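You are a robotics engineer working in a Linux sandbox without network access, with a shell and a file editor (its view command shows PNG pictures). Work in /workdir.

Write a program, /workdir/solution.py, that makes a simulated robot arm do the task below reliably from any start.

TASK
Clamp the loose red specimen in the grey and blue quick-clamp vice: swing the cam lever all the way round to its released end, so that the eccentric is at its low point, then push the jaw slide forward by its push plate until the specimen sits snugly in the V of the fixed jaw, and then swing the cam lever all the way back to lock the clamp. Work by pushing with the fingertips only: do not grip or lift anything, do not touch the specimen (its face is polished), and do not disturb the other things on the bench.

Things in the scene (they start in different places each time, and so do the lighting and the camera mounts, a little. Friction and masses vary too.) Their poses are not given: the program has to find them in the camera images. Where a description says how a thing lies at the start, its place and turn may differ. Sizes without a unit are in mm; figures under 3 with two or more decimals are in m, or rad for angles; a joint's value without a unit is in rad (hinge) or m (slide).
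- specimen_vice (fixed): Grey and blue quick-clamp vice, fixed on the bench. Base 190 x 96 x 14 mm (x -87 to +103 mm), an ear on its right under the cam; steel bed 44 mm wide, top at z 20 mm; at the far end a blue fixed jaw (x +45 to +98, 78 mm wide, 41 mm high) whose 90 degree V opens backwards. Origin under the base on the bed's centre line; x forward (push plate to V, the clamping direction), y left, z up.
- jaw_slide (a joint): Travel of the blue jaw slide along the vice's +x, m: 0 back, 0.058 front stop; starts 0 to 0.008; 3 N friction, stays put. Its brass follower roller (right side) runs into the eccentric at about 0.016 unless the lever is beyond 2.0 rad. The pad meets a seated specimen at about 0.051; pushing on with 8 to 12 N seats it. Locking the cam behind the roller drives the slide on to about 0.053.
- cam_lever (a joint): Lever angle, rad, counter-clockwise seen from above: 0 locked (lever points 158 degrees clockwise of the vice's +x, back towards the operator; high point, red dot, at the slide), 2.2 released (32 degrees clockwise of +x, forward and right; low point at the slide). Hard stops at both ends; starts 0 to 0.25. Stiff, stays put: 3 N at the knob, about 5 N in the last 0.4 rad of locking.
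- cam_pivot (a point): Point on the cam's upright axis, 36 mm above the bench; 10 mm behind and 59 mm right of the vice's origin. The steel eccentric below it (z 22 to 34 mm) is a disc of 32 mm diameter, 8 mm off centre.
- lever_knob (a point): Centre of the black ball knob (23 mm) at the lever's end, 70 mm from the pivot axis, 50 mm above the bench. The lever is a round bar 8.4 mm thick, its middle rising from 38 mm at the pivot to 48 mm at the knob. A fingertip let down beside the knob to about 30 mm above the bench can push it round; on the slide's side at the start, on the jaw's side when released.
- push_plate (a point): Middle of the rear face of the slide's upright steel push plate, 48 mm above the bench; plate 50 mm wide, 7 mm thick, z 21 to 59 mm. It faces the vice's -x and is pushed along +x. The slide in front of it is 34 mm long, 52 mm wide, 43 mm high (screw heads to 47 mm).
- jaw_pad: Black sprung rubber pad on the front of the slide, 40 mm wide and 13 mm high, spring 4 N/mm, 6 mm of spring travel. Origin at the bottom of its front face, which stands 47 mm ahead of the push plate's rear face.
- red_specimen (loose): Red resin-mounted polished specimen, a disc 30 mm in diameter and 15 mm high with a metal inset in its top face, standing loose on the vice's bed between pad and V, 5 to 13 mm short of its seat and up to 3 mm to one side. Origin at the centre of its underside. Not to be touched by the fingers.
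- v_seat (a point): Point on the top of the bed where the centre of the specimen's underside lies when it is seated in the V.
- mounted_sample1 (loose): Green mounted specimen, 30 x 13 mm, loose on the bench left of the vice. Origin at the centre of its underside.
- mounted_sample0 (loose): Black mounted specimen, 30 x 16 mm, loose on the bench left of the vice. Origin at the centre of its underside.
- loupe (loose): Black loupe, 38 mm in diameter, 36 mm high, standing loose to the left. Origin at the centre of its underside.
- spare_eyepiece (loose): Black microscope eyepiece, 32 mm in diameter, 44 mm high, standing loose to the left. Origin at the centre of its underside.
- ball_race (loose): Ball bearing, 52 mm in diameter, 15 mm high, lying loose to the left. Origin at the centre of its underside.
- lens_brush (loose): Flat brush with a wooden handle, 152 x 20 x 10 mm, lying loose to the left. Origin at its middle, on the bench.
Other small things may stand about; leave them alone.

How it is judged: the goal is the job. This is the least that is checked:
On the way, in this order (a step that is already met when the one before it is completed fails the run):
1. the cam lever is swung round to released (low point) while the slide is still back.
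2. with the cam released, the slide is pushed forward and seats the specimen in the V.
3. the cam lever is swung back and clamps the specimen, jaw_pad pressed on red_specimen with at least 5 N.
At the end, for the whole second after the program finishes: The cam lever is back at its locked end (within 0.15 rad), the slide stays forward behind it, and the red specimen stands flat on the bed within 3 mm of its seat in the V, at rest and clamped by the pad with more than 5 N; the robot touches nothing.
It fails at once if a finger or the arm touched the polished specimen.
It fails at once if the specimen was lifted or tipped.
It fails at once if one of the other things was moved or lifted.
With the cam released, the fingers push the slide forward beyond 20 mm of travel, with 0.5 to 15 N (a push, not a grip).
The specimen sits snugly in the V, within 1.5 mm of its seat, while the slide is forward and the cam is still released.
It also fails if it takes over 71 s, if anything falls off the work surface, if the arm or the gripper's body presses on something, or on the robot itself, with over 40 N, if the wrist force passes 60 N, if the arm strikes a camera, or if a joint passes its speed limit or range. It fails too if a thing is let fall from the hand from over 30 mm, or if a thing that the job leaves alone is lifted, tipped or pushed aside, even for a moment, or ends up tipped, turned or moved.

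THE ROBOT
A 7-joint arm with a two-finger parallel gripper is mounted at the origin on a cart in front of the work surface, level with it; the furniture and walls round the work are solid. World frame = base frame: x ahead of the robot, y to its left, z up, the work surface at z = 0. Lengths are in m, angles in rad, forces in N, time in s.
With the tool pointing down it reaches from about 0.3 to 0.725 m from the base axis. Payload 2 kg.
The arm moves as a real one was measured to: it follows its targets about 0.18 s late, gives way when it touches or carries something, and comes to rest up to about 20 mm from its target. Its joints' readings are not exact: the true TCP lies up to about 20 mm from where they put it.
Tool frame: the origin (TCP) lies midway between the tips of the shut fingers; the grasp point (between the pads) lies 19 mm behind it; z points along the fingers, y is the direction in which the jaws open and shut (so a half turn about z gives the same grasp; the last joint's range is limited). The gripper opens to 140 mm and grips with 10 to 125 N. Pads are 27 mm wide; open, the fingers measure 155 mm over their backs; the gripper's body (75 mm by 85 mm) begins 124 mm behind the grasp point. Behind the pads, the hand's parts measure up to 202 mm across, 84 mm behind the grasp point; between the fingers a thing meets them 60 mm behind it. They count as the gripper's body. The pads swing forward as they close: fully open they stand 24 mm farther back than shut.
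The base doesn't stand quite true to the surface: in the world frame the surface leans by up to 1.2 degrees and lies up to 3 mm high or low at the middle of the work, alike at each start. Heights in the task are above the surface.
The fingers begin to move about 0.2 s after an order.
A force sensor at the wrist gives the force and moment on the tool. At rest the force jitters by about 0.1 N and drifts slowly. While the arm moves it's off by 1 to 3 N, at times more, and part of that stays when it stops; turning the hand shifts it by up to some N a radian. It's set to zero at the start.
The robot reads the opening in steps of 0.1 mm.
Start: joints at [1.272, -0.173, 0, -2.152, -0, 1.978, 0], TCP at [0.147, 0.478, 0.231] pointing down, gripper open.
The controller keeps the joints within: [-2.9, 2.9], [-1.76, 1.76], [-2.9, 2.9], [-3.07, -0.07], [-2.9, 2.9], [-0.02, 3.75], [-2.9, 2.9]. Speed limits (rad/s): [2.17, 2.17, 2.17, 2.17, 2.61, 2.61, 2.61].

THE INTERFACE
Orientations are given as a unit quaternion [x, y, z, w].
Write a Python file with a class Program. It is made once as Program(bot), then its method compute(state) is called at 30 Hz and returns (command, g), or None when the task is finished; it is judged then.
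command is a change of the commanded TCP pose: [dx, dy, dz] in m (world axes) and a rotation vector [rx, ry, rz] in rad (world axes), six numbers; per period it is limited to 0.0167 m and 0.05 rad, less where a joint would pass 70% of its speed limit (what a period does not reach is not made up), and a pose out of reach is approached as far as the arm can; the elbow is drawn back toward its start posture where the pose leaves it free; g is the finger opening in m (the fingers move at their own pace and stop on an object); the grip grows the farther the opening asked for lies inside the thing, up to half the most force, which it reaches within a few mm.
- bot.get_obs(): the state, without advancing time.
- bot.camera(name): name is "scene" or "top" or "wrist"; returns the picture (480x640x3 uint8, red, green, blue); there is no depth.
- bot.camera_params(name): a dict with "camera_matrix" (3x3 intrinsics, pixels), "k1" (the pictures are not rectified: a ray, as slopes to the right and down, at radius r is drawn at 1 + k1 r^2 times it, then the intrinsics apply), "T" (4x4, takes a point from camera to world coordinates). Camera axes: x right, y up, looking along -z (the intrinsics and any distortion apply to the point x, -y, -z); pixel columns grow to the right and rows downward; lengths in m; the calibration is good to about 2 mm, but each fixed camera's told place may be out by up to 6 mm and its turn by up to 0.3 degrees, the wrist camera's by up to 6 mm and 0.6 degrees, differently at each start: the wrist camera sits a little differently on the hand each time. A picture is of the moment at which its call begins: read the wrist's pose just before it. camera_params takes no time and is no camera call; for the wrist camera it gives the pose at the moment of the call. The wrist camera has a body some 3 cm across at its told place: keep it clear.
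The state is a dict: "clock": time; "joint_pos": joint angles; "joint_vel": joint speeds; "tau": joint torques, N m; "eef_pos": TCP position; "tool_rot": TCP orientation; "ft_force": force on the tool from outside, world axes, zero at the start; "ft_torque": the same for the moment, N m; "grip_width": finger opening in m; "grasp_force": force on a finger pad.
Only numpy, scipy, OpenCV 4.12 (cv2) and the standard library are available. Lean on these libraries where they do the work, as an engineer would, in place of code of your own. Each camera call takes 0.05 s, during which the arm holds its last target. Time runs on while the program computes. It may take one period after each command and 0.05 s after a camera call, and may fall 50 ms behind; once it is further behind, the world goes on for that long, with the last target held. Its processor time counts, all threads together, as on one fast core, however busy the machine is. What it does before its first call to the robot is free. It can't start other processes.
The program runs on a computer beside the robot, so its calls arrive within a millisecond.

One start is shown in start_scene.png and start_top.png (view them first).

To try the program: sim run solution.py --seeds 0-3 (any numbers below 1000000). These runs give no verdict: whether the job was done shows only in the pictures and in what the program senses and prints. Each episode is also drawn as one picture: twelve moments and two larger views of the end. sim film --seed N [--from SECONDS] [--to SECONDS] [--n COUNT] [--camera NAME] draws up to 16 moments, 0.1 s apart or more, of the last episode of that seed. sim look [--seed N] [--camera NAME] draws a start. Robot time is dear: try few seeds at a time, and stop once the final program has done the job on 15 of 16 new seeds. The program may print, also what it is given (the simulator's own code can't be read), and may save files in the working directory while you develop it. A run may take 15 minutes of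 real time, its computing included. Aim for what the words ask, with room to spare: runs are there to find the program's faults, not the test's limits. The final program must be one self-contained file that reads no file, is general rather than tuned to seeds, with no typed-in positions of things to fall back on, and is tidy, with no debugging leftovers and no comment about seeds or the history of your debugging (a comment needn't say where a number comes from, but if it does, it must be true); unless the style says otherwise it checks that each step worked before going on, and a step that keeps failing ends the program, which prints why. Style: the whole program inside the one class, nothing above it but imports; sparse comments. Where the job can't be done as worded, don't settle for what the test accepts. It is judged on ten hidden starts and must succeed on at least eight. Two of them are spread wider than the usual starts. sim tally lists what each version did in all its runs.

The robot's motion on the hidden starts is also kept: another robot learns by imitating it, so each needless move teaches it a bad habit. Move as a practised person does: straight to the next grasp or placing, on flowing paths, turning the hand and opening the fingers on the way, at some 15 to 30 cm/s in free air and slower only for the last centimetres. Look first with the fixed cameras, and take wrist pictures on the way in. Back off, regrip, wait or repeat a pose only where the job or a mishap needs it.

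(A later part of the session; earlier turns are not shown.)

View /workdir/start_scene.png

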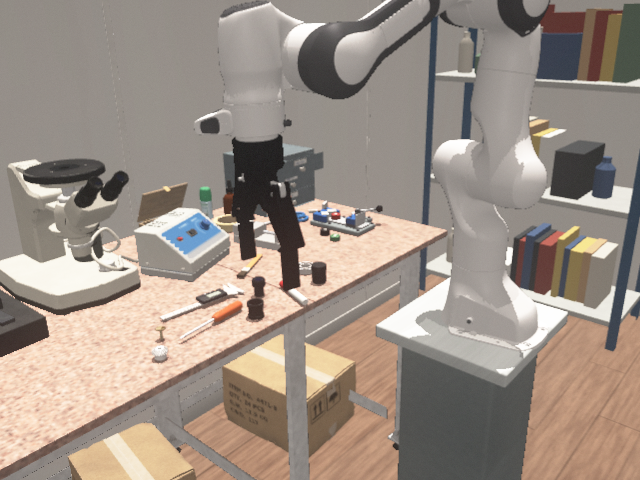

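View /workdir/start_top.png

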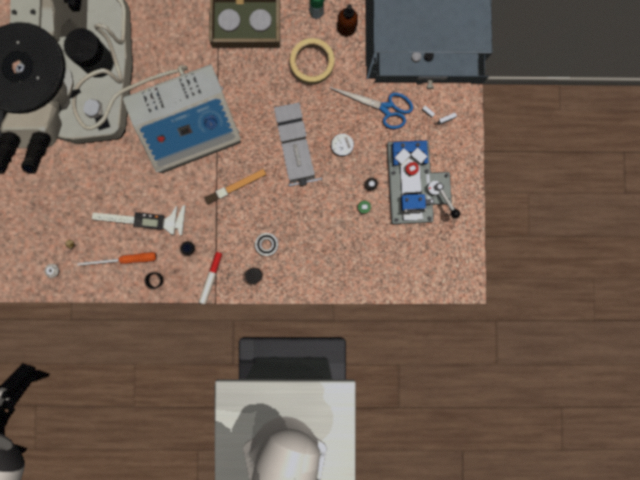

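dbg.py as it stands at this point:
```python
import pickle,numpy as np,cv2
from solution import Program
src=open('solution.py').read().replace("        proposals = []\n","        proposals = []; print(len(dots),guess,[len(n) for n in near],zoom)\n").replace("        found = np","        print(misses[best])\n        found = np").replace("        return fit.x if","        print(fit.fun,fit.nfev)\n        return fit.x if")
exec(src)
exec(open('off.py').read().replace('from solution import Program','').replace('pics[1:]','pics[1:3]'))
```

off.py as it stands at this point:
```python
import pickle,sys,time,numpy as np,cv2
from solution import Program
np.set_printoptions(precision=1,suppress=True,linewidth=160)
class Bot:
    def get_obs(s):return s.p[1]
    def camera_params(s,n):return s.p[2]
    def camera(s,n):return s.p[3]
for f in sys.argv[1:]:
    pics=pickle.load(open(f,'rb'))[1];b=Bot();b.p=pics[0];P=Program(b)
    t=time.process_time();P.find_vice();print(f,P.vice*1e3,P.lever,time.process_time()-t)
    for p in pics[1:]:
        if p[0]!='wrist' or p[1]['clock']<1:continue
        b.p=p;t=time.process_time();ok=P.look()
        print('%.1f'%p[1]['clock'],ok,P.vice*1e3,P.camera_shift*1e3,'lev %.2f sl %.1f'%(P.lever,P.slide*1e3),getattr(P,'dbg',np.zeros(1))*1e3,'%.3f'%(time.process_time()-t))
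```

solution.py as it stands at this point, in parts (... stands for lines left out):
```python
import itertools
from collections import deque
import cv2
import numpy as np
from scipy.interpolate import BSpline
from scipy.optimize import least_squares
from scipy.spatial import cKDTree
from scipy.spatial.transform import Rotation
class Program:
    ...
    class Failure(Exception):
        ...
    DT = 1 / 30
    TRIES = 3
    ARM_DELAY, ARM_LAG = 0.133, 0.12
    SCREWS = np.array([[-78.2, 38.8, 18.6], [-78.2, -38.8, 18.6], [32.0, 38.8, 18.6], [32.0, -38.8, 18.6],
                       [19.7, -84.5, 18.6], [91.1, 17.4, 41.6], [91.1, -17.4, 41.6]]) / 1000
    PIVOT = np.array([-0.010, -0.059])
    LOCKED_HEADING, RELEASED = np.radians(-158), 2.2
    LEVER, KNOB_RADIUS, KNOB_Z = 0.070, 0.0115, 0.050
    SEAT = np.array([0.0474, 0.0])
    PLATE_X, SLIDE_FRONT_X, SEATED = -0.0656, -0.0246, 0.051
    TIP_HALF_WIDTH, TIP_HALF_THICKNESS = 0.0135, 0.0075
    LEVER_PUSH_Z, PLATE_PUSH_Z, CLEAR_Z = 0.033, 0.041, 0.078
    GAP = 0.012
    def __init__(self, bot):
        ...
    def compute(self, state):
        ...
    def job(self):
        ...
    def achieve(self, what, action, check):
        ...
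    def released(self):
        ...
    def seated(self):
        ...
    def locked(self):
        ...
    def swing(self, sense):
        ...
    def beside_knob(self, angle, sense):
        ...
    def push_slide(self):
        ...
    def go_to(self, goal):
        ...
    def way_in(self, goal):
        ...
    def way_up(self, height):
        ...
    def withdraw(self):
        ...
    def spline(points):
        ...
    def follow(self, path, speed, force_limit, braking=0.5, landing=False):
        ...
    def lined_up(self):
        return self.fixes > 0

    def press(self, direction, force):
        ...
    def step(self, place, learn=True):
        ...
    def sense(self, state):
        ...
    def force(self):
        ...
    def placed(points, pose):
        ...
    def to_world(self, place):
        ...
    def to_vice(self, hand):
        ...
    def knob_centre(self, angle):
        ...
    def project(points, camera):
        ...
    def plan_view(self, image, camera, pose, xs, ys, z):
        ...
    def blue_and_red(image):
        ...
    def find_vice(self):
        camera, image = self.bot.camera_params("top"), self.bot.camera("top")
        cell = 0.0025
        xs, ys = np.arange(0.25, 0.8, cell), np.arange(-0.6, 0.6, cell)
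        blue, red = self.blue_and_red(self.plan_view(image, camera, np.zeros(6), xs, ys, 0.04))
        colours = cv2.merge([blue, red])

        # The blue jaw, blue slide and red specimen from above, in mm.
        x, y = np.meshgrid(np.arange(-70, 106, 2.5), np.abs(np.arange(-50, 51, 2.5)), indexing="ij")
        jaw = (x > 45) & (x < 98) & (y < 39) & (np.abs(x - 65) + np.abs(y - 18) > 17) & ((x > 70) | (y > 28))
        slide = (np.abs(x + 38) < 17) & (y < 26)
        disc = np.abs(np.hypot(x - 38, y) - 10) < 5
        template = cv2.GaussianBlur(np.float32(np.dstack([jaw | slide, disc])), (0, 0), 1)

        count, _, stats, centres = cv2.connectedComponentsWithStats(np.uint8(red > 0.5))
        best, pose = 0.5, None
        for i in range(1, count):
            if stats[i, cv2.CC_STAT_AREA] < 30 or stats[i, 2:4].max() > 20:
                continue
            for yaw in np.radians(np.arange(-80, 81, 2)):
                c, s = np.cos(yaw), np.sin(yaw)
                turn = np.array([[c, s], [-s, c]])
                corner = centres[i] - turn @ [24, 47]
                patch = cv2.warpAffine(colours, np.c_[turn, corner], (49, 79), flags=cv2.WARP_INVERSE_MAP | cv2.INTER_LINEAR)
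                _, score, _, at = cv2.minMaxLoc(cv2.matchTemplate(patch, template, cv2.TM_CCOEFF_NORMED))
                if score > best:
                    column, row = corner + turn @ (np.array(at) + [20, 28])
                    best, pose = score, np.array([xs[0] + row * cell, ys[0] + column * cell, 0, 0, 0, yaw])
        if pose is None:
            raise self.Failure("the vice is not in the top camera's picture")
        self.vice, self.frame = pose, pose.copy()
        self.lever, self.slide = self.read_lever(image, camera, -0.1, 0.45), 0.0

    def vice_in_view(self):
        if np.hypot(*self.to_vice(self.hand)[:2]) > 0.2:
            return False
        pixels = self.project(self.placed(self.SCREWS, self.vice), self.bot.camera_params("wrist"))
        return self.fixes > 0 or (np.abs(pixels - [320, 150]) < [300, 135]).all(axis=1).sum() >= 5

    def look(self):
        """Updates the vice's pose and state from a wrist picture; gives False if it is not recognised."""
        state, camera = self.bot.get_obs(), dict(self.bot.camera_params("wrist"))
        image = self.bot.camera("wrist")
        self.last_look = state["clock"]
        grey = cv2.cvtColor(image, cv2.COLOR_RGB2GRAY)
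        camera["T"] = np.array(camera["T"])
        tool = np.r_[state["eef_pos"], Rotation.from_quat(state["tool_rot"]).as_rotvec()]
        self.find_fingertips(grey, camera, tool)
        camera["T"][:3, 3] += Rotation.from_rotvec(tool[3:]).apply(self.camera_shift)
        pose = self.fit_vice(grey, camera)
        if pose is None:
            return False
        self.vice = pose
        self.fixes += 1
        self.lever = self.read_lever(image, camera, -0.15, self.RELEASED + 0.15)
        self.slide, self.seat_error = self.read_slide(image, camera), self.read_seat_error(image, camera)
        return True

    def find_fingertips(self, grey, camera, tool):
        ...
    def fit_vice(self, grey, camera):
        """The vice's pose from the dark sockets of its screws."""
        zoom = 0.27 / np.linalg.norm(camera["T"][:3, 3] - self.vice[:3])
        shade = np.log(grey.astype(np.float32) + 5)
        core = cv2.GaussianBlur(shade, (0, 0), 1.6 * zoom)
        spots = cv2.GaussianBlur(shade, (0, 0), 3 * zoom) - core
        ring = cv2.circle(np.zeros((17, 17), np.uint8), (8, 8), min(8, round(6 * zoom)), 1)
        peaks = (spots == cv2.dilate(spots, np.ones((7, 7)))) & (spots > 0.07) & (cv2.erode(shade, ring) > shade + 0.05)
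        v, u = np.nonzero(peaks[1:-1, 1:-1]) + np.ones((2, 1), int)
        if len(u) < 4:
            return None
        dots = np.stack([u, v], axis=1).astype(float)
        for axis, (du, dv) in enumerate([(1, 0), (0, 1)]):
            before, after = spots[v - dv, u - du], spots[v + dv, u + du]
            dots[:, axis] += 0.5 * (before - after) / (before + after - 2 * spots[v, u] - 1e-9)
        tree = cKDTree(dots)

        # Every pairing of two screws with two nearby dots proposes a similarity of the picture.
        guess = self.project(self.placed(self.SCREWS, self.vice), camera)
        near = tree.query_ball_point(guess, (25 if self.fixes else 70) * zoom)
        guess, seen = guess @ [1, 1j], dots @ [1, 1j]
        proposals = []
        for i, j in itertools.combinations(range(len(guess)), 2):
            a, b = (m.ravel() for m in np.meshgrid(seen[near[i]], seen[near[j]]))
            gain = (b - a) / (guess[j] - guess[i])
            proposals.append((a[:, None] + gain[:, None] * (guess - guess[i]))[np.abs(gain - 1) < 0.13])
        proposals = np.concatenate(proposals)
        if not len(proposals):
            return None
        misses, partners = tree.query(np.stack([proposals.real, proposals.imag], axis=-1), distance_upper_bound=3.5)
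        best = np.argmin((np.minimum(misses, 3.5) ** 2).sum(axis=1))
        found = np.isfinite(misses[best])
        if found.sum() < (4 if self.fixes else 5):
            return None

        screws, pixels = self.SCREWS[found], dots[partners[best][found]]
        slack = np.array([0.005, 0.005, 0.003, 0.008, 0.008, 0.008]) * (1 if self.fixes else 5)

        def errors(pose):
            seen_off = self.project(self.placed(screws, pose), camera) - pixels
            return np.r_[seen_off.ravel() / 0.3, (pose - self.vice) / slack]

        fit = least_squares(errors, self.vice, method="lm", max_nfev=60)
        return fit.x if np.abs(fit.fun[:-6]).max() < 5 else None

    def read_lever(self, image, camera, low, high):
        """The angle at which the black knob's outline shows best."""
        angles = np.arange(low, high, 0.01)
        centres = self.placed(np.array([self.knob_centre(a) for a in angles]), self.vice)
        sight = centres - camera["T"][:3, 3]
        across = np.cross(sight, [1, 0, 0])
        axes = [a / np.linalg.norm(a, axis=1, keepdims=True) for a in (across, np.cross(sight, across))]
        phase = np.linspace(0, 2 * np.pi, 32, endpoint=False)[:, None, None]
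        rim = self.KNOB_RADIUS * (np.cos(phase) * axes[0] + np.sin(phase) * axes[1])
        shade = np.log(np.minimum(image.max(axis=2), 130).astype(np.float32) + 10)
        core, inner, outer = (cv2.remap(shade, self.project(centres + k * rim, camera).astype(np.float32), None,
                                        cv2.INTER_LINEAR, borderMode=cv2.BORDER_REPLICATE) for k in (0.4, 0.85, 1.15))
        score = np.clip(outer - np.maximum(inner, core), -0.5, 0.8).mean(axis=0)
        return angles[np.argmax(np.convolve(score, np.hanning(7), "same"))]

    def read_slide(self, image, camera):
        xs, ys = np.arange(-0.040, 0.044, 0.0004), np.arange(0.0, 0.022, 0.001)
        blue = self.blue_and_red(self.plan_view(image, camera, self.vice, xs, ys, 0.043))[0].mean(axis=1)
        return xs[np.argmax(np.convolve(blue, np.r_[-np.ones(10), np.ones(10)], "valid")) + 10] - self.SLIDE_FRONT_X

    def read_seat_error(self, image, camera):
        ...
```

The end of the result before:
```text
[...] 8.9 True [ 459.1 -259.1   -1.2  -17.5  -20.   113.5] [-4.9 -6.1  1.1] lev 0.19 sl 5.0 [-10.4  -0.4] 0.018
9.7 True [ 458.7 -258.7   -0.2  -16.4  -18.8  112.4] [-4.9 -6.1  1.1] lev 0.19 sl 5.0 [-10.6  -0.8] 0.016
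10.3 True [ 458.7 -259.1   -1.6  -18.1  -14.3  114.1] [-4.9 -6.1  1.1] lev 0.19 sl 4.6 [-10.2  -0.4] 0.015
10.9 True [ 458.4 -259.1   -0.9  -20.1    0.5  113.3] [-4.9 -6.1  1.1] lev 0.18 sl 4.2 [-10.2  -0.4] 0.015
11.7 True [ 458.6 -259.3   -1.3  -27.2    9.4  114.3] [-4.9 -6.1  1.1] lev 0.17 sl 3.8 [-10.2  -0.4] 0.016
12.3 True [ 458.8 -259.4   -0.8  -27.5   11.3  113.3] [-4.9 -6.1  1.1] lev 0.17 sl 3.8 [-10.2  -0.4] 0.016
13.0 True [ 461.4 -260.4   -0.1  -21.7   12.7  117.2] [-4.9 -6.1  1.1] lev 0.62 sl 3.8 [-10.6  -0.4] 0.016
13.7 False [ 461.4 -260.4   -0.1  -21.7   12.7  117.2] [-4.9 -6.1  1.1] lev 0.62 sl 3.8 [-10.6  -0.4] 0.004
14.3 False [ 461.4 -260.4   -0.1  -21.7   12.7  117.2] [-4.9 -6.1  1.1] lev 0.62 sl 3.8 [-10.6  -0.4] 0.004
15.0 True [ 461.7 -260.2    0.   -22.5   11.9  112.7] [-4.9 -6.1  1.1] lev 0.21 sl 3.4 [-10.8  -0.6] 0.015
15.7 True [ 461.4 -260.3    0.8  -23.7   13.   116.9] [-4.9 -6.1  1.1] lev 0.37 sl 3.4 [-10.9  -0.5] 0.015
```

```bash
cd /workdir; cat > dbg.py <<'E'
import pickle,numpy as np,cv2
src=open('solution.py').read().replace("        proposals = []\n","        proposals = []; G.update(locals())\n")
G={}
exec(src)
exec(open('off.py').read().replace('from solution import Program','').replace('pics[1:]','pics[1:3]'))
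im=cv2.resize(cv2.cvtColor(G['grey'],cv2.COLOR_GRAY2BGR)[:260,220:520],None,fx=4,fy=4,interpolation=0)
for d in G['dots']: cv2.circle(im,(int((d[0]-220+.5)*4),int((d[1]+.5)*4)),4,(0,0,255),-1)
for d in G['guess']: cv2.circle(im,(int((d.real-220+.5)*4),int((d.imag+.5)*4)),4,(0,255,0),-1)
cv2.imwrite('m.png',im)
E
python3 dbg.py d/p1_4440.pk
```

View /workdir/m.png

```text
d/p1_4440.pk [ 451.4 -236.8    0.     0.     0.   139.6] 0.12999999999999987 0.113420207
5.6 False [ 451.4 -236.8    0.     0.     0.   139.6] [-4.3 -6.1  1. ] lev 0.13 sl 0.0 [0.] 0.006
```

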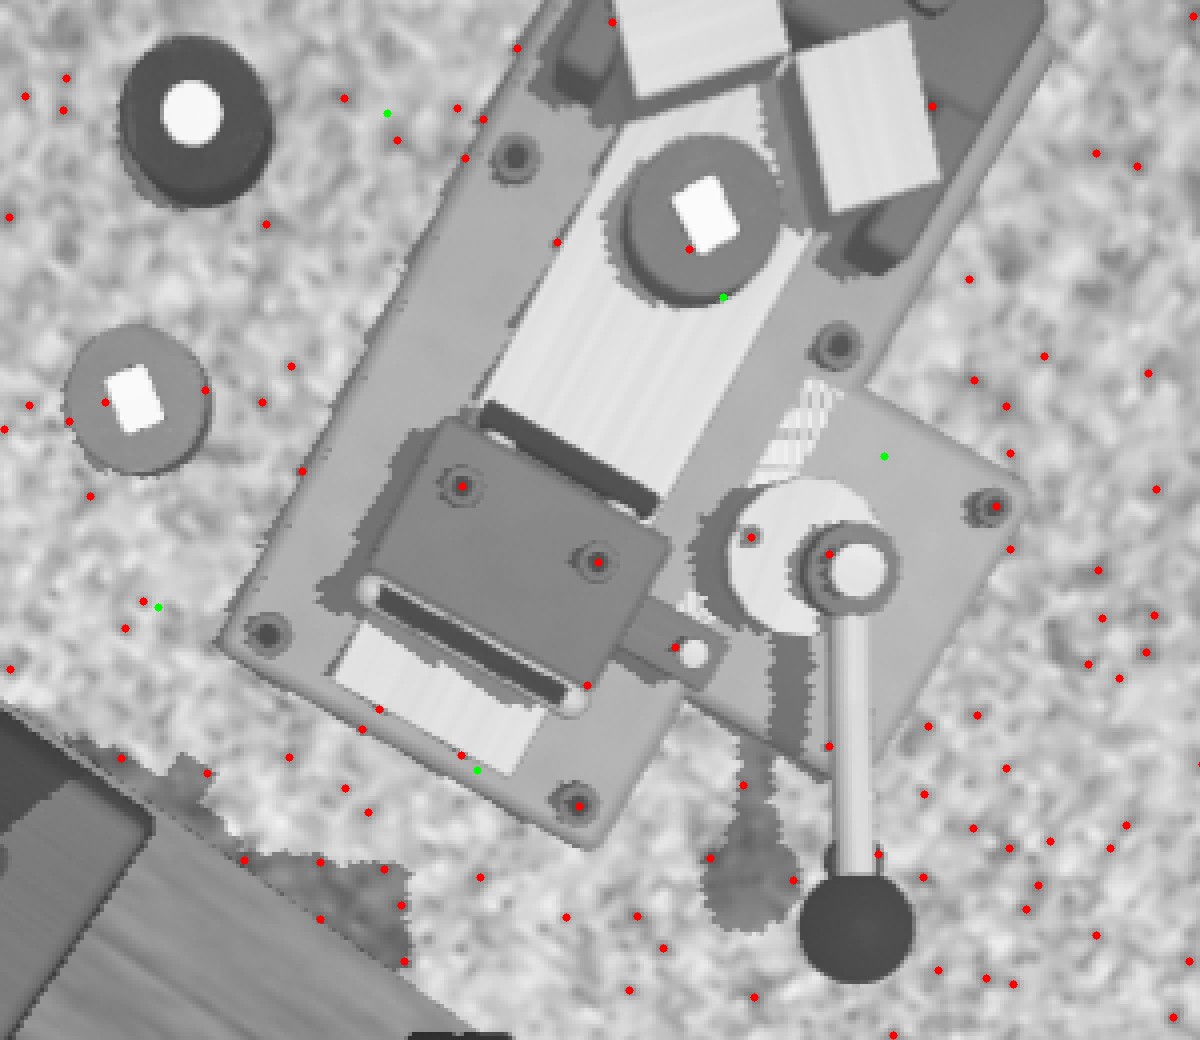

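```bash
cd /workdir; python3 - <<'E'
s=open('solution.py').read()
s=s.replace("1.6 * zoom","2.1 * zoom").replace("(0, 0), 3 * zoom","(0, 0), 4 * zoom").replace("np.zeros((17, 17), np.uint8), (8, 8), min(8, round(6 * zoom)), 1)","np.zeros((21, 21), np.uint8), (10, 10), round(7 * zoom), 1)")
s=s.replace("(spots > 0.07)","(spots > 0.08)").replace("shade + 0.05","shade + 0.1")
open('solution.py','w').write(s)
E
python3 dbg.py d/p1_4440.pk; python3 off.py d/p1_4440.pk
```

View /workdir/m.png

```text
d/p1_4440.pk [ 451.4 -236.8    0.     0.     0.   139.6] 0.12999999999999987 0.11503127800000001
5.6 True [ 459.  -262.2   -1.5  -18.8   12.6  112.2] [-4.3 -6.1  1. ] lev 0.17 sl 3.8 [-10.8  -0.4] 0.019
d/p1_4440.pk [ 451.4 -236.8    0.     0.     0.   139.6] 0.12999999999999987 0.113296909
5.6 True [ 459.  -262.2   -1.5  -18.8   12.6  112.2] [-4.3 -6.1  1. ] lev 0.17 sl 3.8 [-10.8  -0.4] 0.019
6.3 True [ 459.4 -261.5   -1.7  -20.4   13.6  112.1] [-4.9 -6.1  1.1] lev 0.18 sl 3.8 [-10.8  -0.5] 0.017
6.9 True [ 459.9 -260.2   -1.   -20.4   14.   113.9] [-4.9 -6.1  1.1] lev 0.18 sl 3.8 [-10.7  -0.5] 0.018
7.7 True [ 459.9 -260.    -0.6  -19.6   14.5  114.4] [-4.9 -6.1  1.1] lev 0.17 sl 3.8 [-10.8  -0.5] 0.017
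8.3 True [ 459.8 -259.9   -0.9  -19.9   15.   114.7] [-4.9 -6.1  1.1] lev 0.17 sl 3.8 [-10.8  -0.5] 0.017
8.9 True [ 458.8 -259.1   -1.9  -21.7   13.5  113.5] [-4.9 -6.1  1.1] lev 0.17 sl 3.8 [-10.7  -0.4] 0.016
9.7 True [ 458.5 -259.1   -2.1  -24.7   13.2  113.2] [-4.9 -6.1  1.1] lev 0.18 sl 3.8 [-10.7  -0.4] 0.016
10.3 True [ 458.6 -259.    -1.7  -25.5   19.4  111.6] [-4.9 -6.1  1.1] lev 0.17 sl 3.4 [-10.9  -0.4] 0.016
10.9 True [ 458.5 -259.2   -1.4  -27.4   19.9  113.3] [-4.9 -6.1  1.1] lev 0.17 sl 3.4 [-10.9  -0.4] 0.016
11.7 True [ 458.4 -259.2   -1.2  -30.8   22.   113.2] [-4.9 -6.1  1.1] lev 0.17 sl 3.4 [-10.9  -0.4] 0.016
12.3 True [ 458.8 -259.3   -0.8  -29.1   18.3  112.6] [-4.9 -6.1  1.1] lev 0.17 sl 3.4 [-10.9  -0.4] 0.016
13.0 True [ 461.2 -260.1    0.7  -23.3   17.2  115. ] [-4.9 -6.1  1.1] lev 0.62 sl 3.4 [-10.8  -0.5] 0.016
13.7 True [ 461.7 -260.     0.9  -20.4   16.8  114.6] [-4.9 -6.1  1.1] lev 1.31 sl 3.4 [-10.6  -0.5] 0.016
14.3 True [ 461.6 -259.9    1.1  -18.6   16.8  115.2] [-4.9 -6.1  1.1] lev -0.07 sl 3.4 [-10.7  -0.5] 0.016
15.0 True [ 461.6 -260.2    0.3  -21.2   15.1  112.7] [-4.9 -6.1  1.1] lev 0.20 sl 3.4 [-10.9  -0.5] 0.016
15.7 True [ 461.3 -260.2    0.9  -20.4   15.7  115.1] [-4.9 -6.1  1.1] lev 0.38 sl 3.4 [-10.9  -0.4] 0.016
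```

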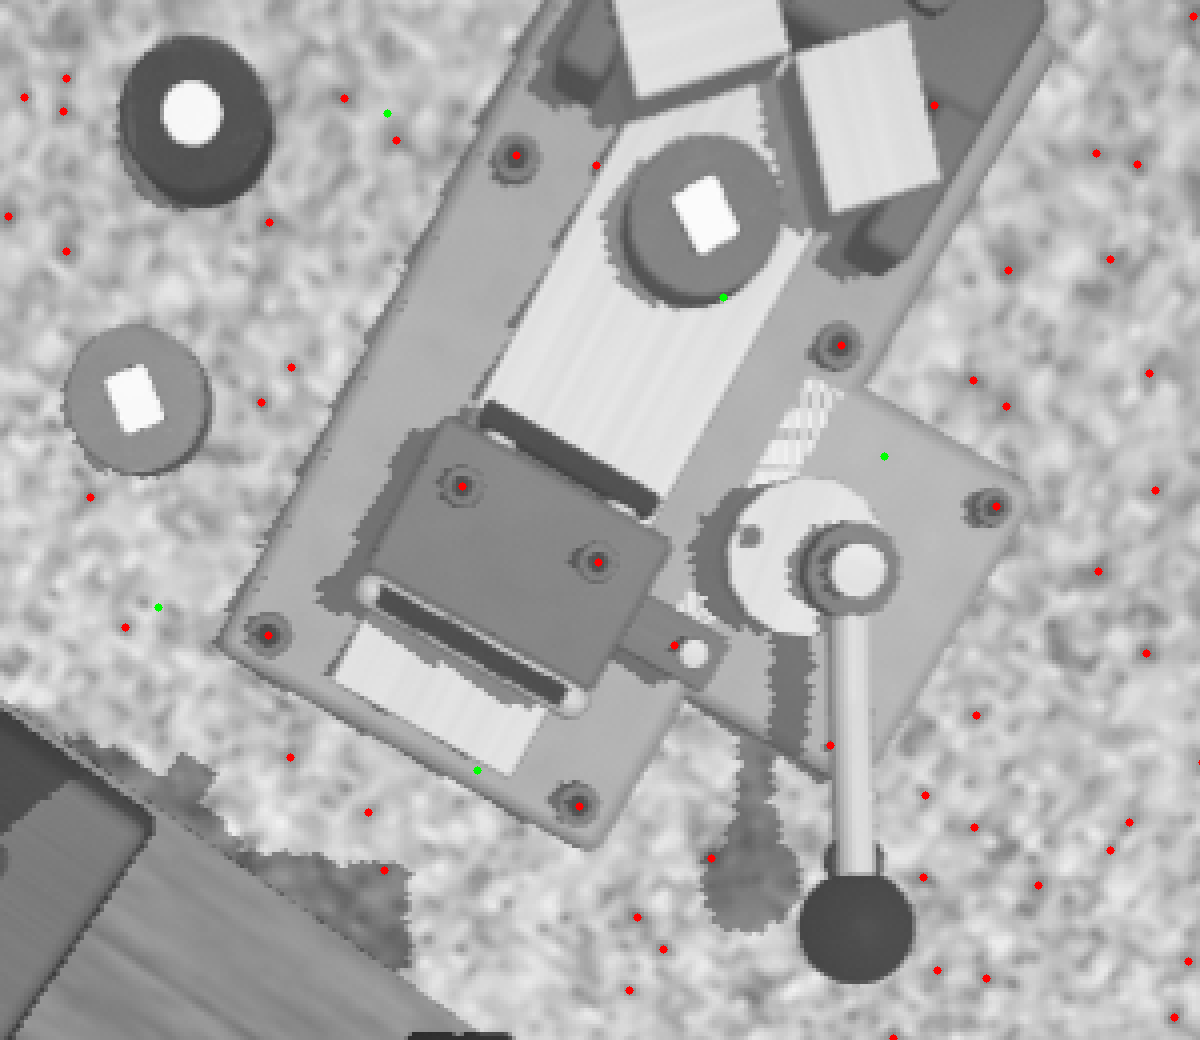

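```bash
cd /workdir; python3 - <<'E'
s=open('solution.py').read()
s=s.replace("""        return self.fixes > 0

""","""        unmet = self.hand - self.expected - self.bias
        shift = self.placed(self.place[:3], self.frame) - self.placed(self.place[:3], self.vice)
        return self.fixes > 0 and np.hypot(*(unmet[:2] + shift[:2])) < 0.006

""")
s=s.replace("""        self.vice = pose
        self.fixes += 1
        self.lever = self.read_lever(image, camera, -0.15, self.RELEASED + 0.15)
        self.slide, self.seat_error = self.read_slide(image, camera), self.read_seat_error(image, camera)
        return True
""","""        slide = self.read_slide(image, camera, pose)
        if slide is None and not self.fixes:
            return False
        self.vice = pose
        self.fixes += 1
        lever = self.read_lever(image, camera, -0.15, self.RELEASED + 0.15)
        self.lever = self.lever if lever is None else lever
        self.slide = self.slide if slide is None else slide
        self.seat_error = self.read_seat_error(image, camera)
        return True
""")
s=s.replace("found.sum() < (4 if self.fixes else 5)","found.sum() < 4")
s=s.replace("""        return angles[np.argmax(np.convolve(score, np.hanning(7), "same"))]
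""","""        score = np.convolve(score, np.hanning(7) / 3, "same")
        self.dbl = score.max()
        return angles[np.argmax(score)] if score.max() > 0.25 else None
""")
s=s.replace("def read_slide(self, image, camera):","def read_slide(self, image, camera, pose):").replace("self.vice, xs, ys, 0.043","pose, xs, ys, 0.043")
s=s.replace("""        return xs[np.argmax(np.convolve(blue, np.r_[-np.ones(10), np.ones(10)], "valid")) + 10] - self.SLIDE_FRONT_X
""","""        edge = np.convolve(blue, np.repeat([-0.1, 0.1], 10), "valid")
        self.dbs = edge.max()
        return xs[np.argmax(edge) + 10] - self.SLIDE_FRONT_X if edge.max() > 0.4 else None
""")
s=s.replace("""0.45), 0.0
""","""0.45), 0.0
        if self.lever is None:
            raise self.Failure("the lever's knob is not in the top camera's picture")
""")
open('solution.py','w').write(s)
s=open('off.py').read().replace("'%.3f'%(time","'q %.2f %.2f'%(P.dbl,getattr(P,'dbs',0)),'%.3f'%(time").replace("P.lever,time","P.lever,P.dbl,time")
open('off.py','w').write(s)
E
python3 off.py d/p1_4440.pk
cat > wrap.txt <<'E'

import pickle, time
Base = Program
class Rec:
    def __init__(s,b): s.b=b; s.pics=[]
    def get_obs(s): return s.b.get_obs()
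    def camera_params(s,n): return s.b.camera_params(n)
    def camera(s,n):
        o=s.b.get_obs();c=s.b.camera_params(n);im=s.b.camera(n);s.pics.append((n,o,c,im));return im
class Program(Base):
    def __init__(s,bot):
        np.set_printoptions(precision=1,suppress=True,linewidth=160)
        s.log=[];s.ph='';s.looks=[];super().__init__(Rec(bot))
    def look(s):
        r=super().look();s.looks.append((s.last_look,r,s.vice.copy(),s.lever,s.slide,s.seat_error,s.ph));return r
    def go_to(s,g):
        s.ph='go';r=yield from super().go_to(g);s.ph='push'
        if not r: print('go_to failed',s.state['clock'])
        return r
    def press(s,d,f):
        s.ph='press';t=s.state['clock'];yield from super().press(d,f);s.ph='check'
        print('press %.1f-%.1f'%(t,s.state['clock']),s.force(),s.to_vice(s.hand)[:3]*1e3)
    def achieve(s,*a):
        yield from super().achieve(*a)
        print('   ',a[0],'lever %.2f slide %.1f'%(s.lever,s.slide*1e3),getattr(s,'dbg',np.zeros(2))*1e3,'%.1f'%(s.seat_error*1e3))
    def withdraw(s):
        s.ph='out';yield from super().withdraw()
    def compute(s,st):
        r=super().compute(st)
        if s.frame is not None:
            s.log.append(dict(st=st,ph=s.ph,place=s.place.copy(),hand=s.to_vice(s.hand),bias=s.bias.copy(),f=s.force(),frame=s.frame.copy(),cmd=None if r is None else r[0]))
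        if r is None:
            n='d/r_%d.pk'%(abs(s.bot.pics[0][2]['T'][0][3]*1e6)%1e5)
            s.bot.camera('wrist')
            print(n,'vice',s.vice*1e3,'shift',s.camera_shift*1e3,'looks',len(s.looks),'bad',sum(not l[1] for l in s.looks))
            pickle.dump((s.log,s.bot.pics,s.looks),open(n,'wb'))
        return r
E
cat solution.py wrap.txt > dev.py; sim run dev.py --seeds 1
```

```text
d/p1_4440.pk [ 451.4 -236.8    0.     0.     0.   139.6] 0.12999999999999987 0.4672373160719872 0.11673631899999992
5.6 True [ 459.  -262.2   -1.5  -18.8   12.6  112.2] [-4.3 -6.1  1. ] lev 0.17 sl 3.8 [-10.8  -0.4] q 0.32 0.92 0.019
6.3 True [ 459.4 -261.5   -1.7  -20.4   13.6  112.1] [-4.9 -6.1  1.1] lev 0.18 sl 3.8 [-10.8  -0.5] q 0.31 0.92 0.017
6.9 True [ 459.9 -260.2   -1.   -20.4   14.   113.9] [-4.9 -6.1  1.1] lev 0.18 sl 3.8 [-10.7  -0.5] q 0.25 0.93 0.018
7.7 True [ 459.9 -260.    -0.6  -19.6   14.5  114.4] [-4.9 -6.1  1.1] lev 0.17 sl 3.8 [-10.8  -0.5] q 0.26 0.93 0.018
8.3 True [ 459.8 -259.9   -0.9  -19.9   15.   114.7] [-4.9 -6.1  1.1] lev 0.17 sl 3.8 [-10.8  -0.5] q 0.32 0.92 0.017
8.9 True [ 458.8 -259.1   -1.9  -21.7   13.5  113.5] [-4.9 -6.1  1.1] lev 0.17 sl 3.8 [-10.7  -0.4] q 0.60 0.91 0.017
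9.7 True [ 458.5 -259.1   -2.1  -24.7   13.2  113.2] [-4.9 -6.1  1.1] lev 0.18 sl 3.8 [-10.7  -0.4] q 0.66 0.91 0.018
10.3 True [ 458.6 -259.    -1.7  -25.5   19.4  111.6] [-4.9 -6.1  1.1] lev 0.17 sl 3.4 [-10.9  -0.4] q 0.69 0.93 0.017
10.9 True [ 458.5 -259.2   -1.4  -27.4   19.9  113.3] [-4.9 -6.1  1.1] lev 0.17 sl 3.4 [-10.9  -0.4] q 0.61 0.90 0.017
11.7 True [ 458.4 -259.2   -1.2  -30.8   22.   113.2] [-4.9 -6.1  1.1] lev 0.17 sl 3.4 [-10.9  -0.4] q 0.57 0.91 0.017
12.3 True [ 458.8 -259.3   -0.8  -29.1   18.3  112.6] [-4.9 -6.1  1.1] lev 0.17 sl 3.4 [-10.9  -0.4] q 0.68 0.91 0.017
13.0 True [ 461.2 -260.1    0.7  -23.3   17.2  115. ] [-4.9 -6.1  1.1] lev 0.17 sl 3.4 [-10.8  -0.5] q 0.17 0.92 0.019
13.7 True [ 461.7 -260.     0.9  -20.4   16.8  114.6] [-4.9 -6.1  1.1] lev 0.17 sl 3.4 [-10.6  -0.5] q 0.15 0.93 0.017
14.3 True [ 461.6 -259.9    1.1  -18.6   16.8  115.2] [-4.9 -6.1  1.1] lev 0.17 sl 3.4 [-10.7  -0.5] q 0.18 0.93 0.017
15.0 True [ 461.6 -260.2    0.3  -21.2   15.1  112.7] [-4.9 -6.1  1.1] lev 0.17 sl 3.4 [-10.9  -0.5] q 0.16 0.92 0.018
15.7 True [ 461.3 -260.2    0.9  -20.4   15.7  115.1] [-4.9 -6.1  1.1] lev 0.17 sl 3.4 [-10.9  -0.4] q 0.15 0.92 0.017
seed 1: ran (28.58 s, 0.1 s of it while the program computed)
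  peaks (forces smoothed over 0.04 s; joint_speed as a share of its limit): {'wrist_N': 9.59, 'joint_speed': 0.51}
  printed:
    press 6.6-9.2 [-5.4 -6.4  6.3] [  41.  -113.6   33.7]
    Did not release the cam: lever 0.18 rad, slide 3.4 mm.
    press 14.5-17.5 [-5.7 -5.7  4. ] [  39.  -112.2   32.3]
    Did not release the cam: lever 0.18 rad, slide 3.8 mm.
    press 22.8-25.8 [-5.3 -5.7  3.9] [  39.1 -112.1   32.4]
    Did not release the cam: lever 1.81 rad, slide 3.8 mm.
    Stopped: could not release the cam in 3 tries.
    d/r_34803.pk vice [ 457.9 -256.5   -1.4  -31.8   10.8  113.2] shift [-4.9 -6.1  1.1] looks 33 bad 2
seed 1 drawn, picture: /workdir/pics/film_4_1.png
1 run
```

```bash
cd /workdir; cat > show.py <<'E'
import pickle,sys,cv2,numpy as np
np.set_printoptions(precision=1,suppress=True,linewidth=170,floatmode='fixed')
log,pics,looks=pickle.load(open(sys.argv[1],'rb'))
t0,t1,k=map(float,sys.argv[2:5])
S=[1e3,1e3,1e3,57.3]
for l in log[::int(k)]:
    t=l['st']['clock']
    if t0<=t<=t1: print('%.2f %5s'%(t,l['ph']),l['place']*S,l['hand']*S,'b',l['bias']*S,'f',l['f'],'%.1f'%(l['st']['grip_width']*1e3))
w=[(p[1]['clock'],p[3][...,::-1].copy()) for p in pics if p[0]=='wrist' and t0<=p[1]['clock']<=t1]
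w=[w[int(i)] for i in np.linspace(0,len(w)-1,12)]
o=[cv2.putText(i[:360,80:560].copy(),'%.1f'%t,(5,20),0,.7,(0,255,0),2) for t,i in w]
cv2.imwrite('m.png',np.vstack([np.hstack(o[i:i+4]) for i in (0,4,8)]))
for l in looks:
    if t0<=l[0]<=t1: print('%.2f'%l[0],l[1],l[2]*1e3,'%.2f %.1f'%(l[3],l[4]*1e3))
E
python3 show.py d/r_34803.pk 0 11 4
```

View /workdir/m.png

```text
0.00    go [-201.7  749.1  228.9   64.6] [-201.9  749.8  229.0   64.9] b [0.0 0.0 0.0 0.0] f [0.0 0.0 0.0] 139.9
0.28    go [-198.3  738.8  228.4   60.7] [-201.9  749.8  229.0   64.9] b [-0.1  0.1  0.0  0.0] f [-0.0 -0.0 -0.1] 139.9
0.42    go [-191.0  716.6  227.2   52.5] [-201.0  748.8  228.3   63.7] b [-0.2  0.7 -0.1  0.1] f [-0.7  0.6  0.2] 126.0
0.55    go [-181.6  687.3  225.6   41.8] [-195.8  739.3  224.9   58.4] b [-0.1  2.2 -1.1 -0.2] f [-0.9  2.4  0.5] 92.7
0.68    go [-172.1  657.4  224.0   31.1] [-185.3  717.1  221.9   49.7] b [ 1.3  3.5 -3.0 -0.9] f [-0.9  1.8 -1.4] 59.3
0.82    go [-162.6  626.6  222.5   20.4] [-173.2  687.8  222.2   39.8] b [ 4.0  4.0 -4.0 -1.5] f [ 0.2  1.1 -1.7] 25.9
0.95    go [-153.1  595.0  220.9    9.7] [-163.3  656.8  224.1   29.7] b [ 6.9  4.0 -3.8 -1.9] f [-0.2  0.4 -0.2] 0.1
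1.08    go [-143.5  562.3  219.2   -1.0] [-156.0  625.3  224.7   19.6] b [ 8.9  3.7 -2.8 -2.2] f [-0.9 -0.1  1.1] 0.0
1.22    go [-133.9  528.5  217.6  -11.7] [-149.5  592.7  223.1    9.3] b [ 9.9  2.9 -2.1 -2.3] f [-1.4 -0.0 -0.8] 0.0
1.35    go [-124.3  493.2  215.9  -22.3] [-141.7  558.9  220.5   -1.1] b [10.4  1.8 -1.8 -2.4] f [-0.4  0.5  0.9] 0.0
1.48    go [-114.8  457.1  214.3  -32.7] [-132.4  523.9  217.9  -11.6] b [11.0  0.3 -1.8 -2.5] f [ 0.6  0.9 -0.1] 0.0
1.62    go [-105.7  420.9  212.7  -42.6] [-122.9  488.0  216.0  -22.0] b [11.8 -1.4 -1.8 -2.5] f [-1.0  1.8 -1.0] 0.0
1.75    go [-97.1 384.6 211.1 -51.8] [-113.8  452.1  214.5  -32.2] b [12.4 -3.1 -1.8 -2.4] f [-1.0  0.4 -0.5] 0.0
1.88    go [-89.1 348.2 209.6 -60.5] [-105.4  416.5  213.1  -41.8] b [12.8 -4.6 -1.7 -2.3] f [-0.3  1.4  1.8] 0.0
2.02    go [-82.1 311.6 208.1 -69.2] [-97.7 380.8 211.6 -50.9] b [12.9 -5.9 -1.5 -2.2] f [-0.2  0.8 -0.3] 0.0
2.15    go [-76.2 274.8 206.5 -78.0] [-91.7 344.6 210.1 -59.8] b [12.4 -7.3 -1.4 -2.1] f [ 0.0  1.8 -0.4] 0.0
2.28    go [-71.5 237.8 204.9 -86.9] [-88.4 308.5 209.1 -68.7] b [10.8 -8.7 -1.1 -2.0] f [ 1.5  1.1 -0.2] 0.0
2.42    go [-68.2 200.6 203.2 -95.8] [-89.0 273.2 207.1 -77.6] b [  7.0 -10.0  -0.8  -1.9] f [-0.2  0.5  0.9] 0.0
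2.55    go [ -66.4  163.4  201.4 -104.8] [-86.8 239.2 204.8 -86.5] b [  2.2 -10.3  -1.0  -1.9] f [-0.5  1.0 -0.1] 0.0
2.68    go [ -66.2  126.1  199.7 -113.8] [-81.2 204.7 203.5 -95.5] b [-1.6 -9.7 -0.9 -1.9] f [-0.1  0.7  1.2] 0.0
2.82    go [ -67.7   88.8  197.8 -122.9] [ -75.5  168.4  202.3 -104.5] b [-3.9 -8.6 -0.6 -1.9] f [-0.6  0.8  1.8] 0.0
2.95    go [ -71.0   51.7  195.7 -131.9] [ -72.4  130.0  200.3 -113.5] b [-5.3 -8.0 -0.4 -1.8] f [-1.2  0.6  0.2] 0.0
3.13    go [ -74.6   14.8  191.6 -141.0] [ -77.6   81.9  196.4 -125.4] b [-6.6 -7.8 -0.5 -1.7] f [-0.4 -0.1 -0.3] 0.0
3.27    go [ -78.1  -21.5  183.6 -149.8] [ -84.2   56.1  193.2 -132.0] b [-8.5 -7.8 -0.8 -1.2] f [ 0.2  1.0 -1.6] 0.0
3.45    go [ -81.0  -50.8  169.6 -157.0] [ -83.8   14.2  189.5 -142.4] b [-10.1  -5.9  -0.2  -0.8] f [ 0.2 -0.2  0.9] 0.0
3.63    go [ -82.3  -63.9  150.3 -160.2] [ -82.4  -25.9  177.9 -151.5] b [-10.7  -4.3   0.2  -0.5] f [-0.3 -0.4 -1.1] 0.0
3.77    go [ -82.3  -64.6  124.4 -160.4] [ -82.0  -45.6  163.0 -155.8] b [-11.0  -3.7  -0.9  -0.2] f [ 0.2  0.1 -0.1] 0.0
3.90    go [ -82.3  -64.6   92.4 -160.4] [ -81.0  -56.4  142.4 -157.9] b [-10.7  -3.1  -3.0   0.2] f [-0.7  0.2 -0.2] 0.0
4.03    go [ -82.3  -64.6   69.2 -160.4] [ -78.3  -61.8  117.4 -159.0] b [-9.4 -3.0 -4.5  0.4] f [-0.3  0.9 -0.7] 0.0
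4.22    go [ -82.3  -64.6   54.4 -160.4] [ -78.1  -63.5   80.5 -160.0] b [-7.9 -2.5 -5.6  0.6] f [-0.0  0.4 -0.8] 0.0
4.35    go [ -82.3  -64.6   41.1 -160.4] [ -79.8  -63.8   63.9 -160.4] b [-7.5 -1.6 -7.1  0.6] f [ 0.3  0.7 -0.9] 0.0
4.48    go [ -82.3  -64.6   33.0 -160.4] [ -80.4  -64.2   54.1 -160.8] b [-7.2 -1.1 -7.3  0.5] f [-0.0  0.5  0.1] 0.0
4.62  push [ -81.3  -72.2   33.0 -154.3] [ -81.0  -64.3   45.8 -161.0] b [-6.8 -0.8 -5.9  0.2] f [ 0.2 -0.0  0.6] 0.0
4.80  push [ -78.2  -83.8   33.0 -144.8] [ -82.4  -66.6   38.6 -156.1] b [-7.0 -0.1 -4.3  0.4] f [-0.0  0.3 -0.0] 0.0
4.93  push [ -73.2  -94.7   33.0 -135.4] [ -83.8  -72.9   36.7 -150.3] b [-8.3  1.6 -3.2  0.6] f [-0.8  0.5 -0.1] 0.0
5.07  push [ -66.4 -104.6   33.0 -125.9] [ -80.8  -83.4   37.1 -142.4] b [-9.3  1.9 -1.8  1.2] f [-2.7  0.8  0.7] -0.0
5.20  push [ -58.1 -113.2   33.0 -116.4] [ -76.0  -95.0   36.5 -133.7] b [-10.2   1.8  -0.7   1.7] f [-3.5  1.3  2.6] -0.0
5.33  push [ -48.5 -120.4   33.0 -106.9] [ -68.0 -106.8   36.2 -124.9] b [-10.7   0.8   0.2   2.0] f [-4.2  0.2  2.5] -0.0
5.52  push [ -37.9 -125.9   33.0  -97.4] [ -54.8 -119.2   35.7 -114.3] b [-10.6  -0.4   1.1   1.6] f [-3.3 -0.1  3.1] -0.0
5.65  push [ -26.5 -129.6   33.0  -88.0] [ -44.8 -124.5   34.5 -106.2] b [-9.5 -1.4  1.4  1.6] f [-3.6 -0.9  1.7] -0.0
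5.78  push [ -14.6 -131.4   33.0  -78.5] [ -33.7 -128.7   33.5  -97.0] b [-8.2 -2.1  1.4  1.8] f [-3.9 -1.0  1.5] -0.0
5.92  push [  -2.7 -131.2   33.0  -69.0] [ -22.2 -131.7   33.4  -87.8] b [-6.8 -2.7  1.5  1.9] f [-3.8 -1.7  1.8] -0.0
6.10  push [   9.1 -129.0   33.0  -59.5] [  -6.1 -133.1   33.2  -75.9] b [-5.5 -3.1  1.5  1.6] f [-2.6 -2.4  3.2] -0.0
6.23  push [  20.4 -124.9   33.0  -50.0] [   3.4 -132.2   33.3  -68.1] b [-4.2 -3.3  1.6  1.4] f [-3.1 -1.9  2.3] -0.0
6.37  push [  30.8 -119.0   33.0  -40.6] [  13.7 -129.9   33.4  -58.9] b [-2.9 -3.5  1.7  1.6] f [-2.7 -2.8  1.4] -0.0
6.50  push [  38.1 -113.3   33.0  -33.3] [  24.3 -125.6   33.6  -49.6] b [-1.7 -3.7  1.8  1.8] f [-1.9 -3.0  2.2] -0.0
6.63 press [  39.0 -112.0   33.0  -33.1] [  34.1 -119.5   33.8  -41.2] b [-1.4 -3.7  1.9  1.8] f [-1.8 -2.6  2.6] -0.0
6.77 press [  39.9 -110.6   33.0  -33.1] [  39.3 -114.9   33.7  -37.5] b [-1.4 -3.7  1.9  1.8] f [-1.7 -3.2  3.0] -0.0
6.90 press [  40.9 -108.9   33.0  -33.1] [  40.2 -114.1   33.7  -36.5] b [-1.4 -3.7  1.9  1.8] f [-1.0 -2.3  2.0] -0.0
7.03 press [  41.9 -107.3   33.0  -33.1] [  40.3 -114.0   33.6  -36.3] b [-1.4 -3.7  1.9  1.8] f [-0.8 -2.7  2.3] -0.0
7.17 press [  42.8 -105.8   33.0  -33.1] [  40.5 -113.8   33.7  -36.2] b [-1.4 -3.7  1.9  1.8] f [-1.6 -3.7  2.4] -0.0
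7.30 press [  43.6 -104.6   33.0  -33.1] [  40.6 -113.7   33.7  -36.2] b [-1.4 -3.7  1.9  1.8] f [-2.1 -4.6  2.4] -0.0
7.43 press [  44.2 -103.6   33.0  -33.1] [  40.7 -113.6   33.7  -36.1] b [-1.4 -3.7  1.9  1.8] f [-2.5 -5.2  2.7] -0.0
7.57 press [  44.7 -102.8   33.0  -33.1] [  40.7 -113.6   33.7  -36.1] b [-1.4 -3.7  1.9  1.8] f [-2.8 -5.4  2.9] -0.0
7.70 press [  45.3 -101.9   33.0  -33.1] [  40.7 -113.6   33.6  -36.1] b [-1.4 -3.7  1.9  1.8] f [-3.1 -5.6  3.3] -0.0
7.83 press [  45.7 -101.2   33.0  -33.1] [  40.8 -113.6   33.6  -36.0] b [-1.4 -3.7  1.9  1.8] f [-3.5 -5.6  4.0] -0.0
7.97 press [  46.2 -100.5   33.0  -33.1] [  40.8 -113.6   33.6  -36.0] b [-1.4 -3.7  1.9  1.8] f [-3.7 -5.7  4.4] -0.0
8.10 press [ 46.6 -99.8  33.0 -33.1] [  40.8 -113.6   33.6  -35.9] b [-1.4 -3.7  1.9  1.8] f [-4.1 -5.7  4.9] -0.0
8.23 press [ 47.0 -99.1  33.0 -33.1] [  40.9 -113.6   33.6  -35.9] b [-1.4 -3.7  1.9  1.8] f [-4.3 -5.6  5.1] -0.0
8.37 press [ 47.4 -98.5  33.0 -33.1] [  40.9 -113.6   33.6  -35.8] b [-1.4 -3.7  1.9  1.8] f [-4.6 -5.8  5.6] -0.0
8.50 press [ 47.7 -97.9  33.0 -33.1] [  40.9 -113.6   33.6  -35.8] b [-1.4 -3.7  1.9  1.8] f [-4.7 -5.9  5.6] -0.0
8.63 press [ 48.1 -97.4  33.0 -33.1] [  40.9 -113.6   33.6  -35.8] b [-1.4 -3.7  1.9  1.8] f [-5.0 -5.9  5.8] -0.0
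8.77 press [ 48.4 -96.9  33.0 -33.1] [  40.9 -113.6   33.6  -35.7] b [-1.4 -3.7  1.9  1.8] f [-5.0 -6.1  5.9] -0.0
8.90 press [ 48.7 -96.5  33.0 -33.1] [  41.0 -113.6   33.6  -35.7] b [-1.4 -3.7  1.9  1.8] f [-5.3 -6.1  6.2] -0.0
9.03 press [ 48.9 -96.0  33.0 -33.1] [  41.0 -113.6   33.7  -35.7] b [-1.4 -3.7  1.9  1.8] f [-5.3 -6.3  6.2] -0.0
9.17 check [ 51.3 -92.3  33.0 -33.1] [  41.1 -113.7   33.5  -35.7] b [ 0.3 -0.1  1.7  1.8] f [-5.4 -6.4  6.3] -0.0
9.45    go [ 50.2 -94.4  33.0 -33.1] [  41.4 -114.1   32.9  -35.6] b [ 0.3 -0.1  1.7  1.8] f [-5.5 -6.3  6.4] -0.0
9.58    go [  44.0 -106.8   34.6  -33.1] [  41.4 -114.4   32.6  -35.6] b [ 0.3 -0.1  1.7  1.8] f [-5.0 -5.7  6.1] -0.0
9.72    go [  37.6 -119.6   44.4  -33.1] [  41.0 -115.0   32.7  -35.6] b [ 0.3 -0.1  1.7  1.8] f [-1.9 -2.6  3.2] -0.0
9.85    go [  37.0 -120.7   62.1  -33.1] [  39.0 -116.2   34.1  -35.5] b [ 0.3 -0.1  1.7  1.8] f [-0.6 -0.1  0.3] -0.0
10.03    go [  37.0 -120.7   80.7  -33.1] [  37.7 -122.7   45.2  -35.4] b [-0.6 -2.8 -1.0  0.7] f [-0.9 -0.7 -0.8] -0.0
10.17    go [  32.2 -118.6   90.4  -38.2] [  39.5 -125.0   60.5  -34.9] b [ 0.4 -4.6 -4.1  0.1] f [ 0.2 -0.5  0.4] -0.0
10.30    go [  21.8 -114.0   94.3  -49.0] [  39.4 -124.2   76.6  -35.5] b [ 1.4 -5.9 -4.8 -0.4] f [ 0.7 -1.2  1.1] -0.0
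10.43    go [  11.6 -109.5   96.2  -59.7] [  36.0 -122.8   89.6  -41.9] b [ 3.3 -7.0 -4.0 -0.9] f [ 0.3 -0.6  1.4] -0.0
10.57    go [   1.3 -105.0   97.2  -70.4] [  26.2 -119.4   94.7  -51.1] b [ 5.2 -8.8 -3.2 -1.4] f [ 0.2 -0.8  0.1] -0.0
10.75    go [  -8.9 -100.5   97.8  -81.1] [   7.6 -108.8   95.1  -62.9] b [ 4.9 -9.5 -3.9 -1.2] f [-1.2 -0.7  0.2] -0.0
10.88    go [-19.1 -95.9  98.0 -91.8] [  -3.6 -102.1   95.5  -71.9] b [ 3.1 -8.9 -4.7 -1.4] f [-1.4  0.5  0.3] -0.0
3.05 True [ 463.0 -263.2    1.0  -16.0   11.2  109.5] 0.13 3.8
3.27 True [ 461.7 -263.0   -0.0  -15.6   12.5  110.3] 0.13 3.4
3.48 True [ 460.1 -262.5   -1.2  -19.3   13.9  109.4] 0.18 3.8
4.10 True [ 459.0 -259.3   -1.1  -20.6   13.0  113.3] 0.18 4.2
4.72 True [ 459.6 -257.7    0.1  -22.0   13.2  115.8] 0.18 4.6
5.33 True [ 459.3 -257.1   -0.9  -25.7   11.7  116.2] 0.18 3.8
5.95 True [ 458.5 -256.6   -1.7  -32.5   22.4  113.5] 0.18 3.8
9.17 True [ 457.9 -256.0   -0.7  -33.9   18.6  113.6] 0.18 3.4
9.25 True [ 458.0 -256.0   -0.7  -34.6   17.1  113.0] 0.18 3.4
9.33 True [ 458.0 -256.0   -0.8  -34.5   16.0  113.3] 0.18 3.4
9.95 True [ 457.8 -256.5   -1.3  -31.3   13.1  113.5] 0.18 3.8
10.57 True [ 457.8 -258.4   -2.2  -30.3   14.3  112.2] 0.18 3.4
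```

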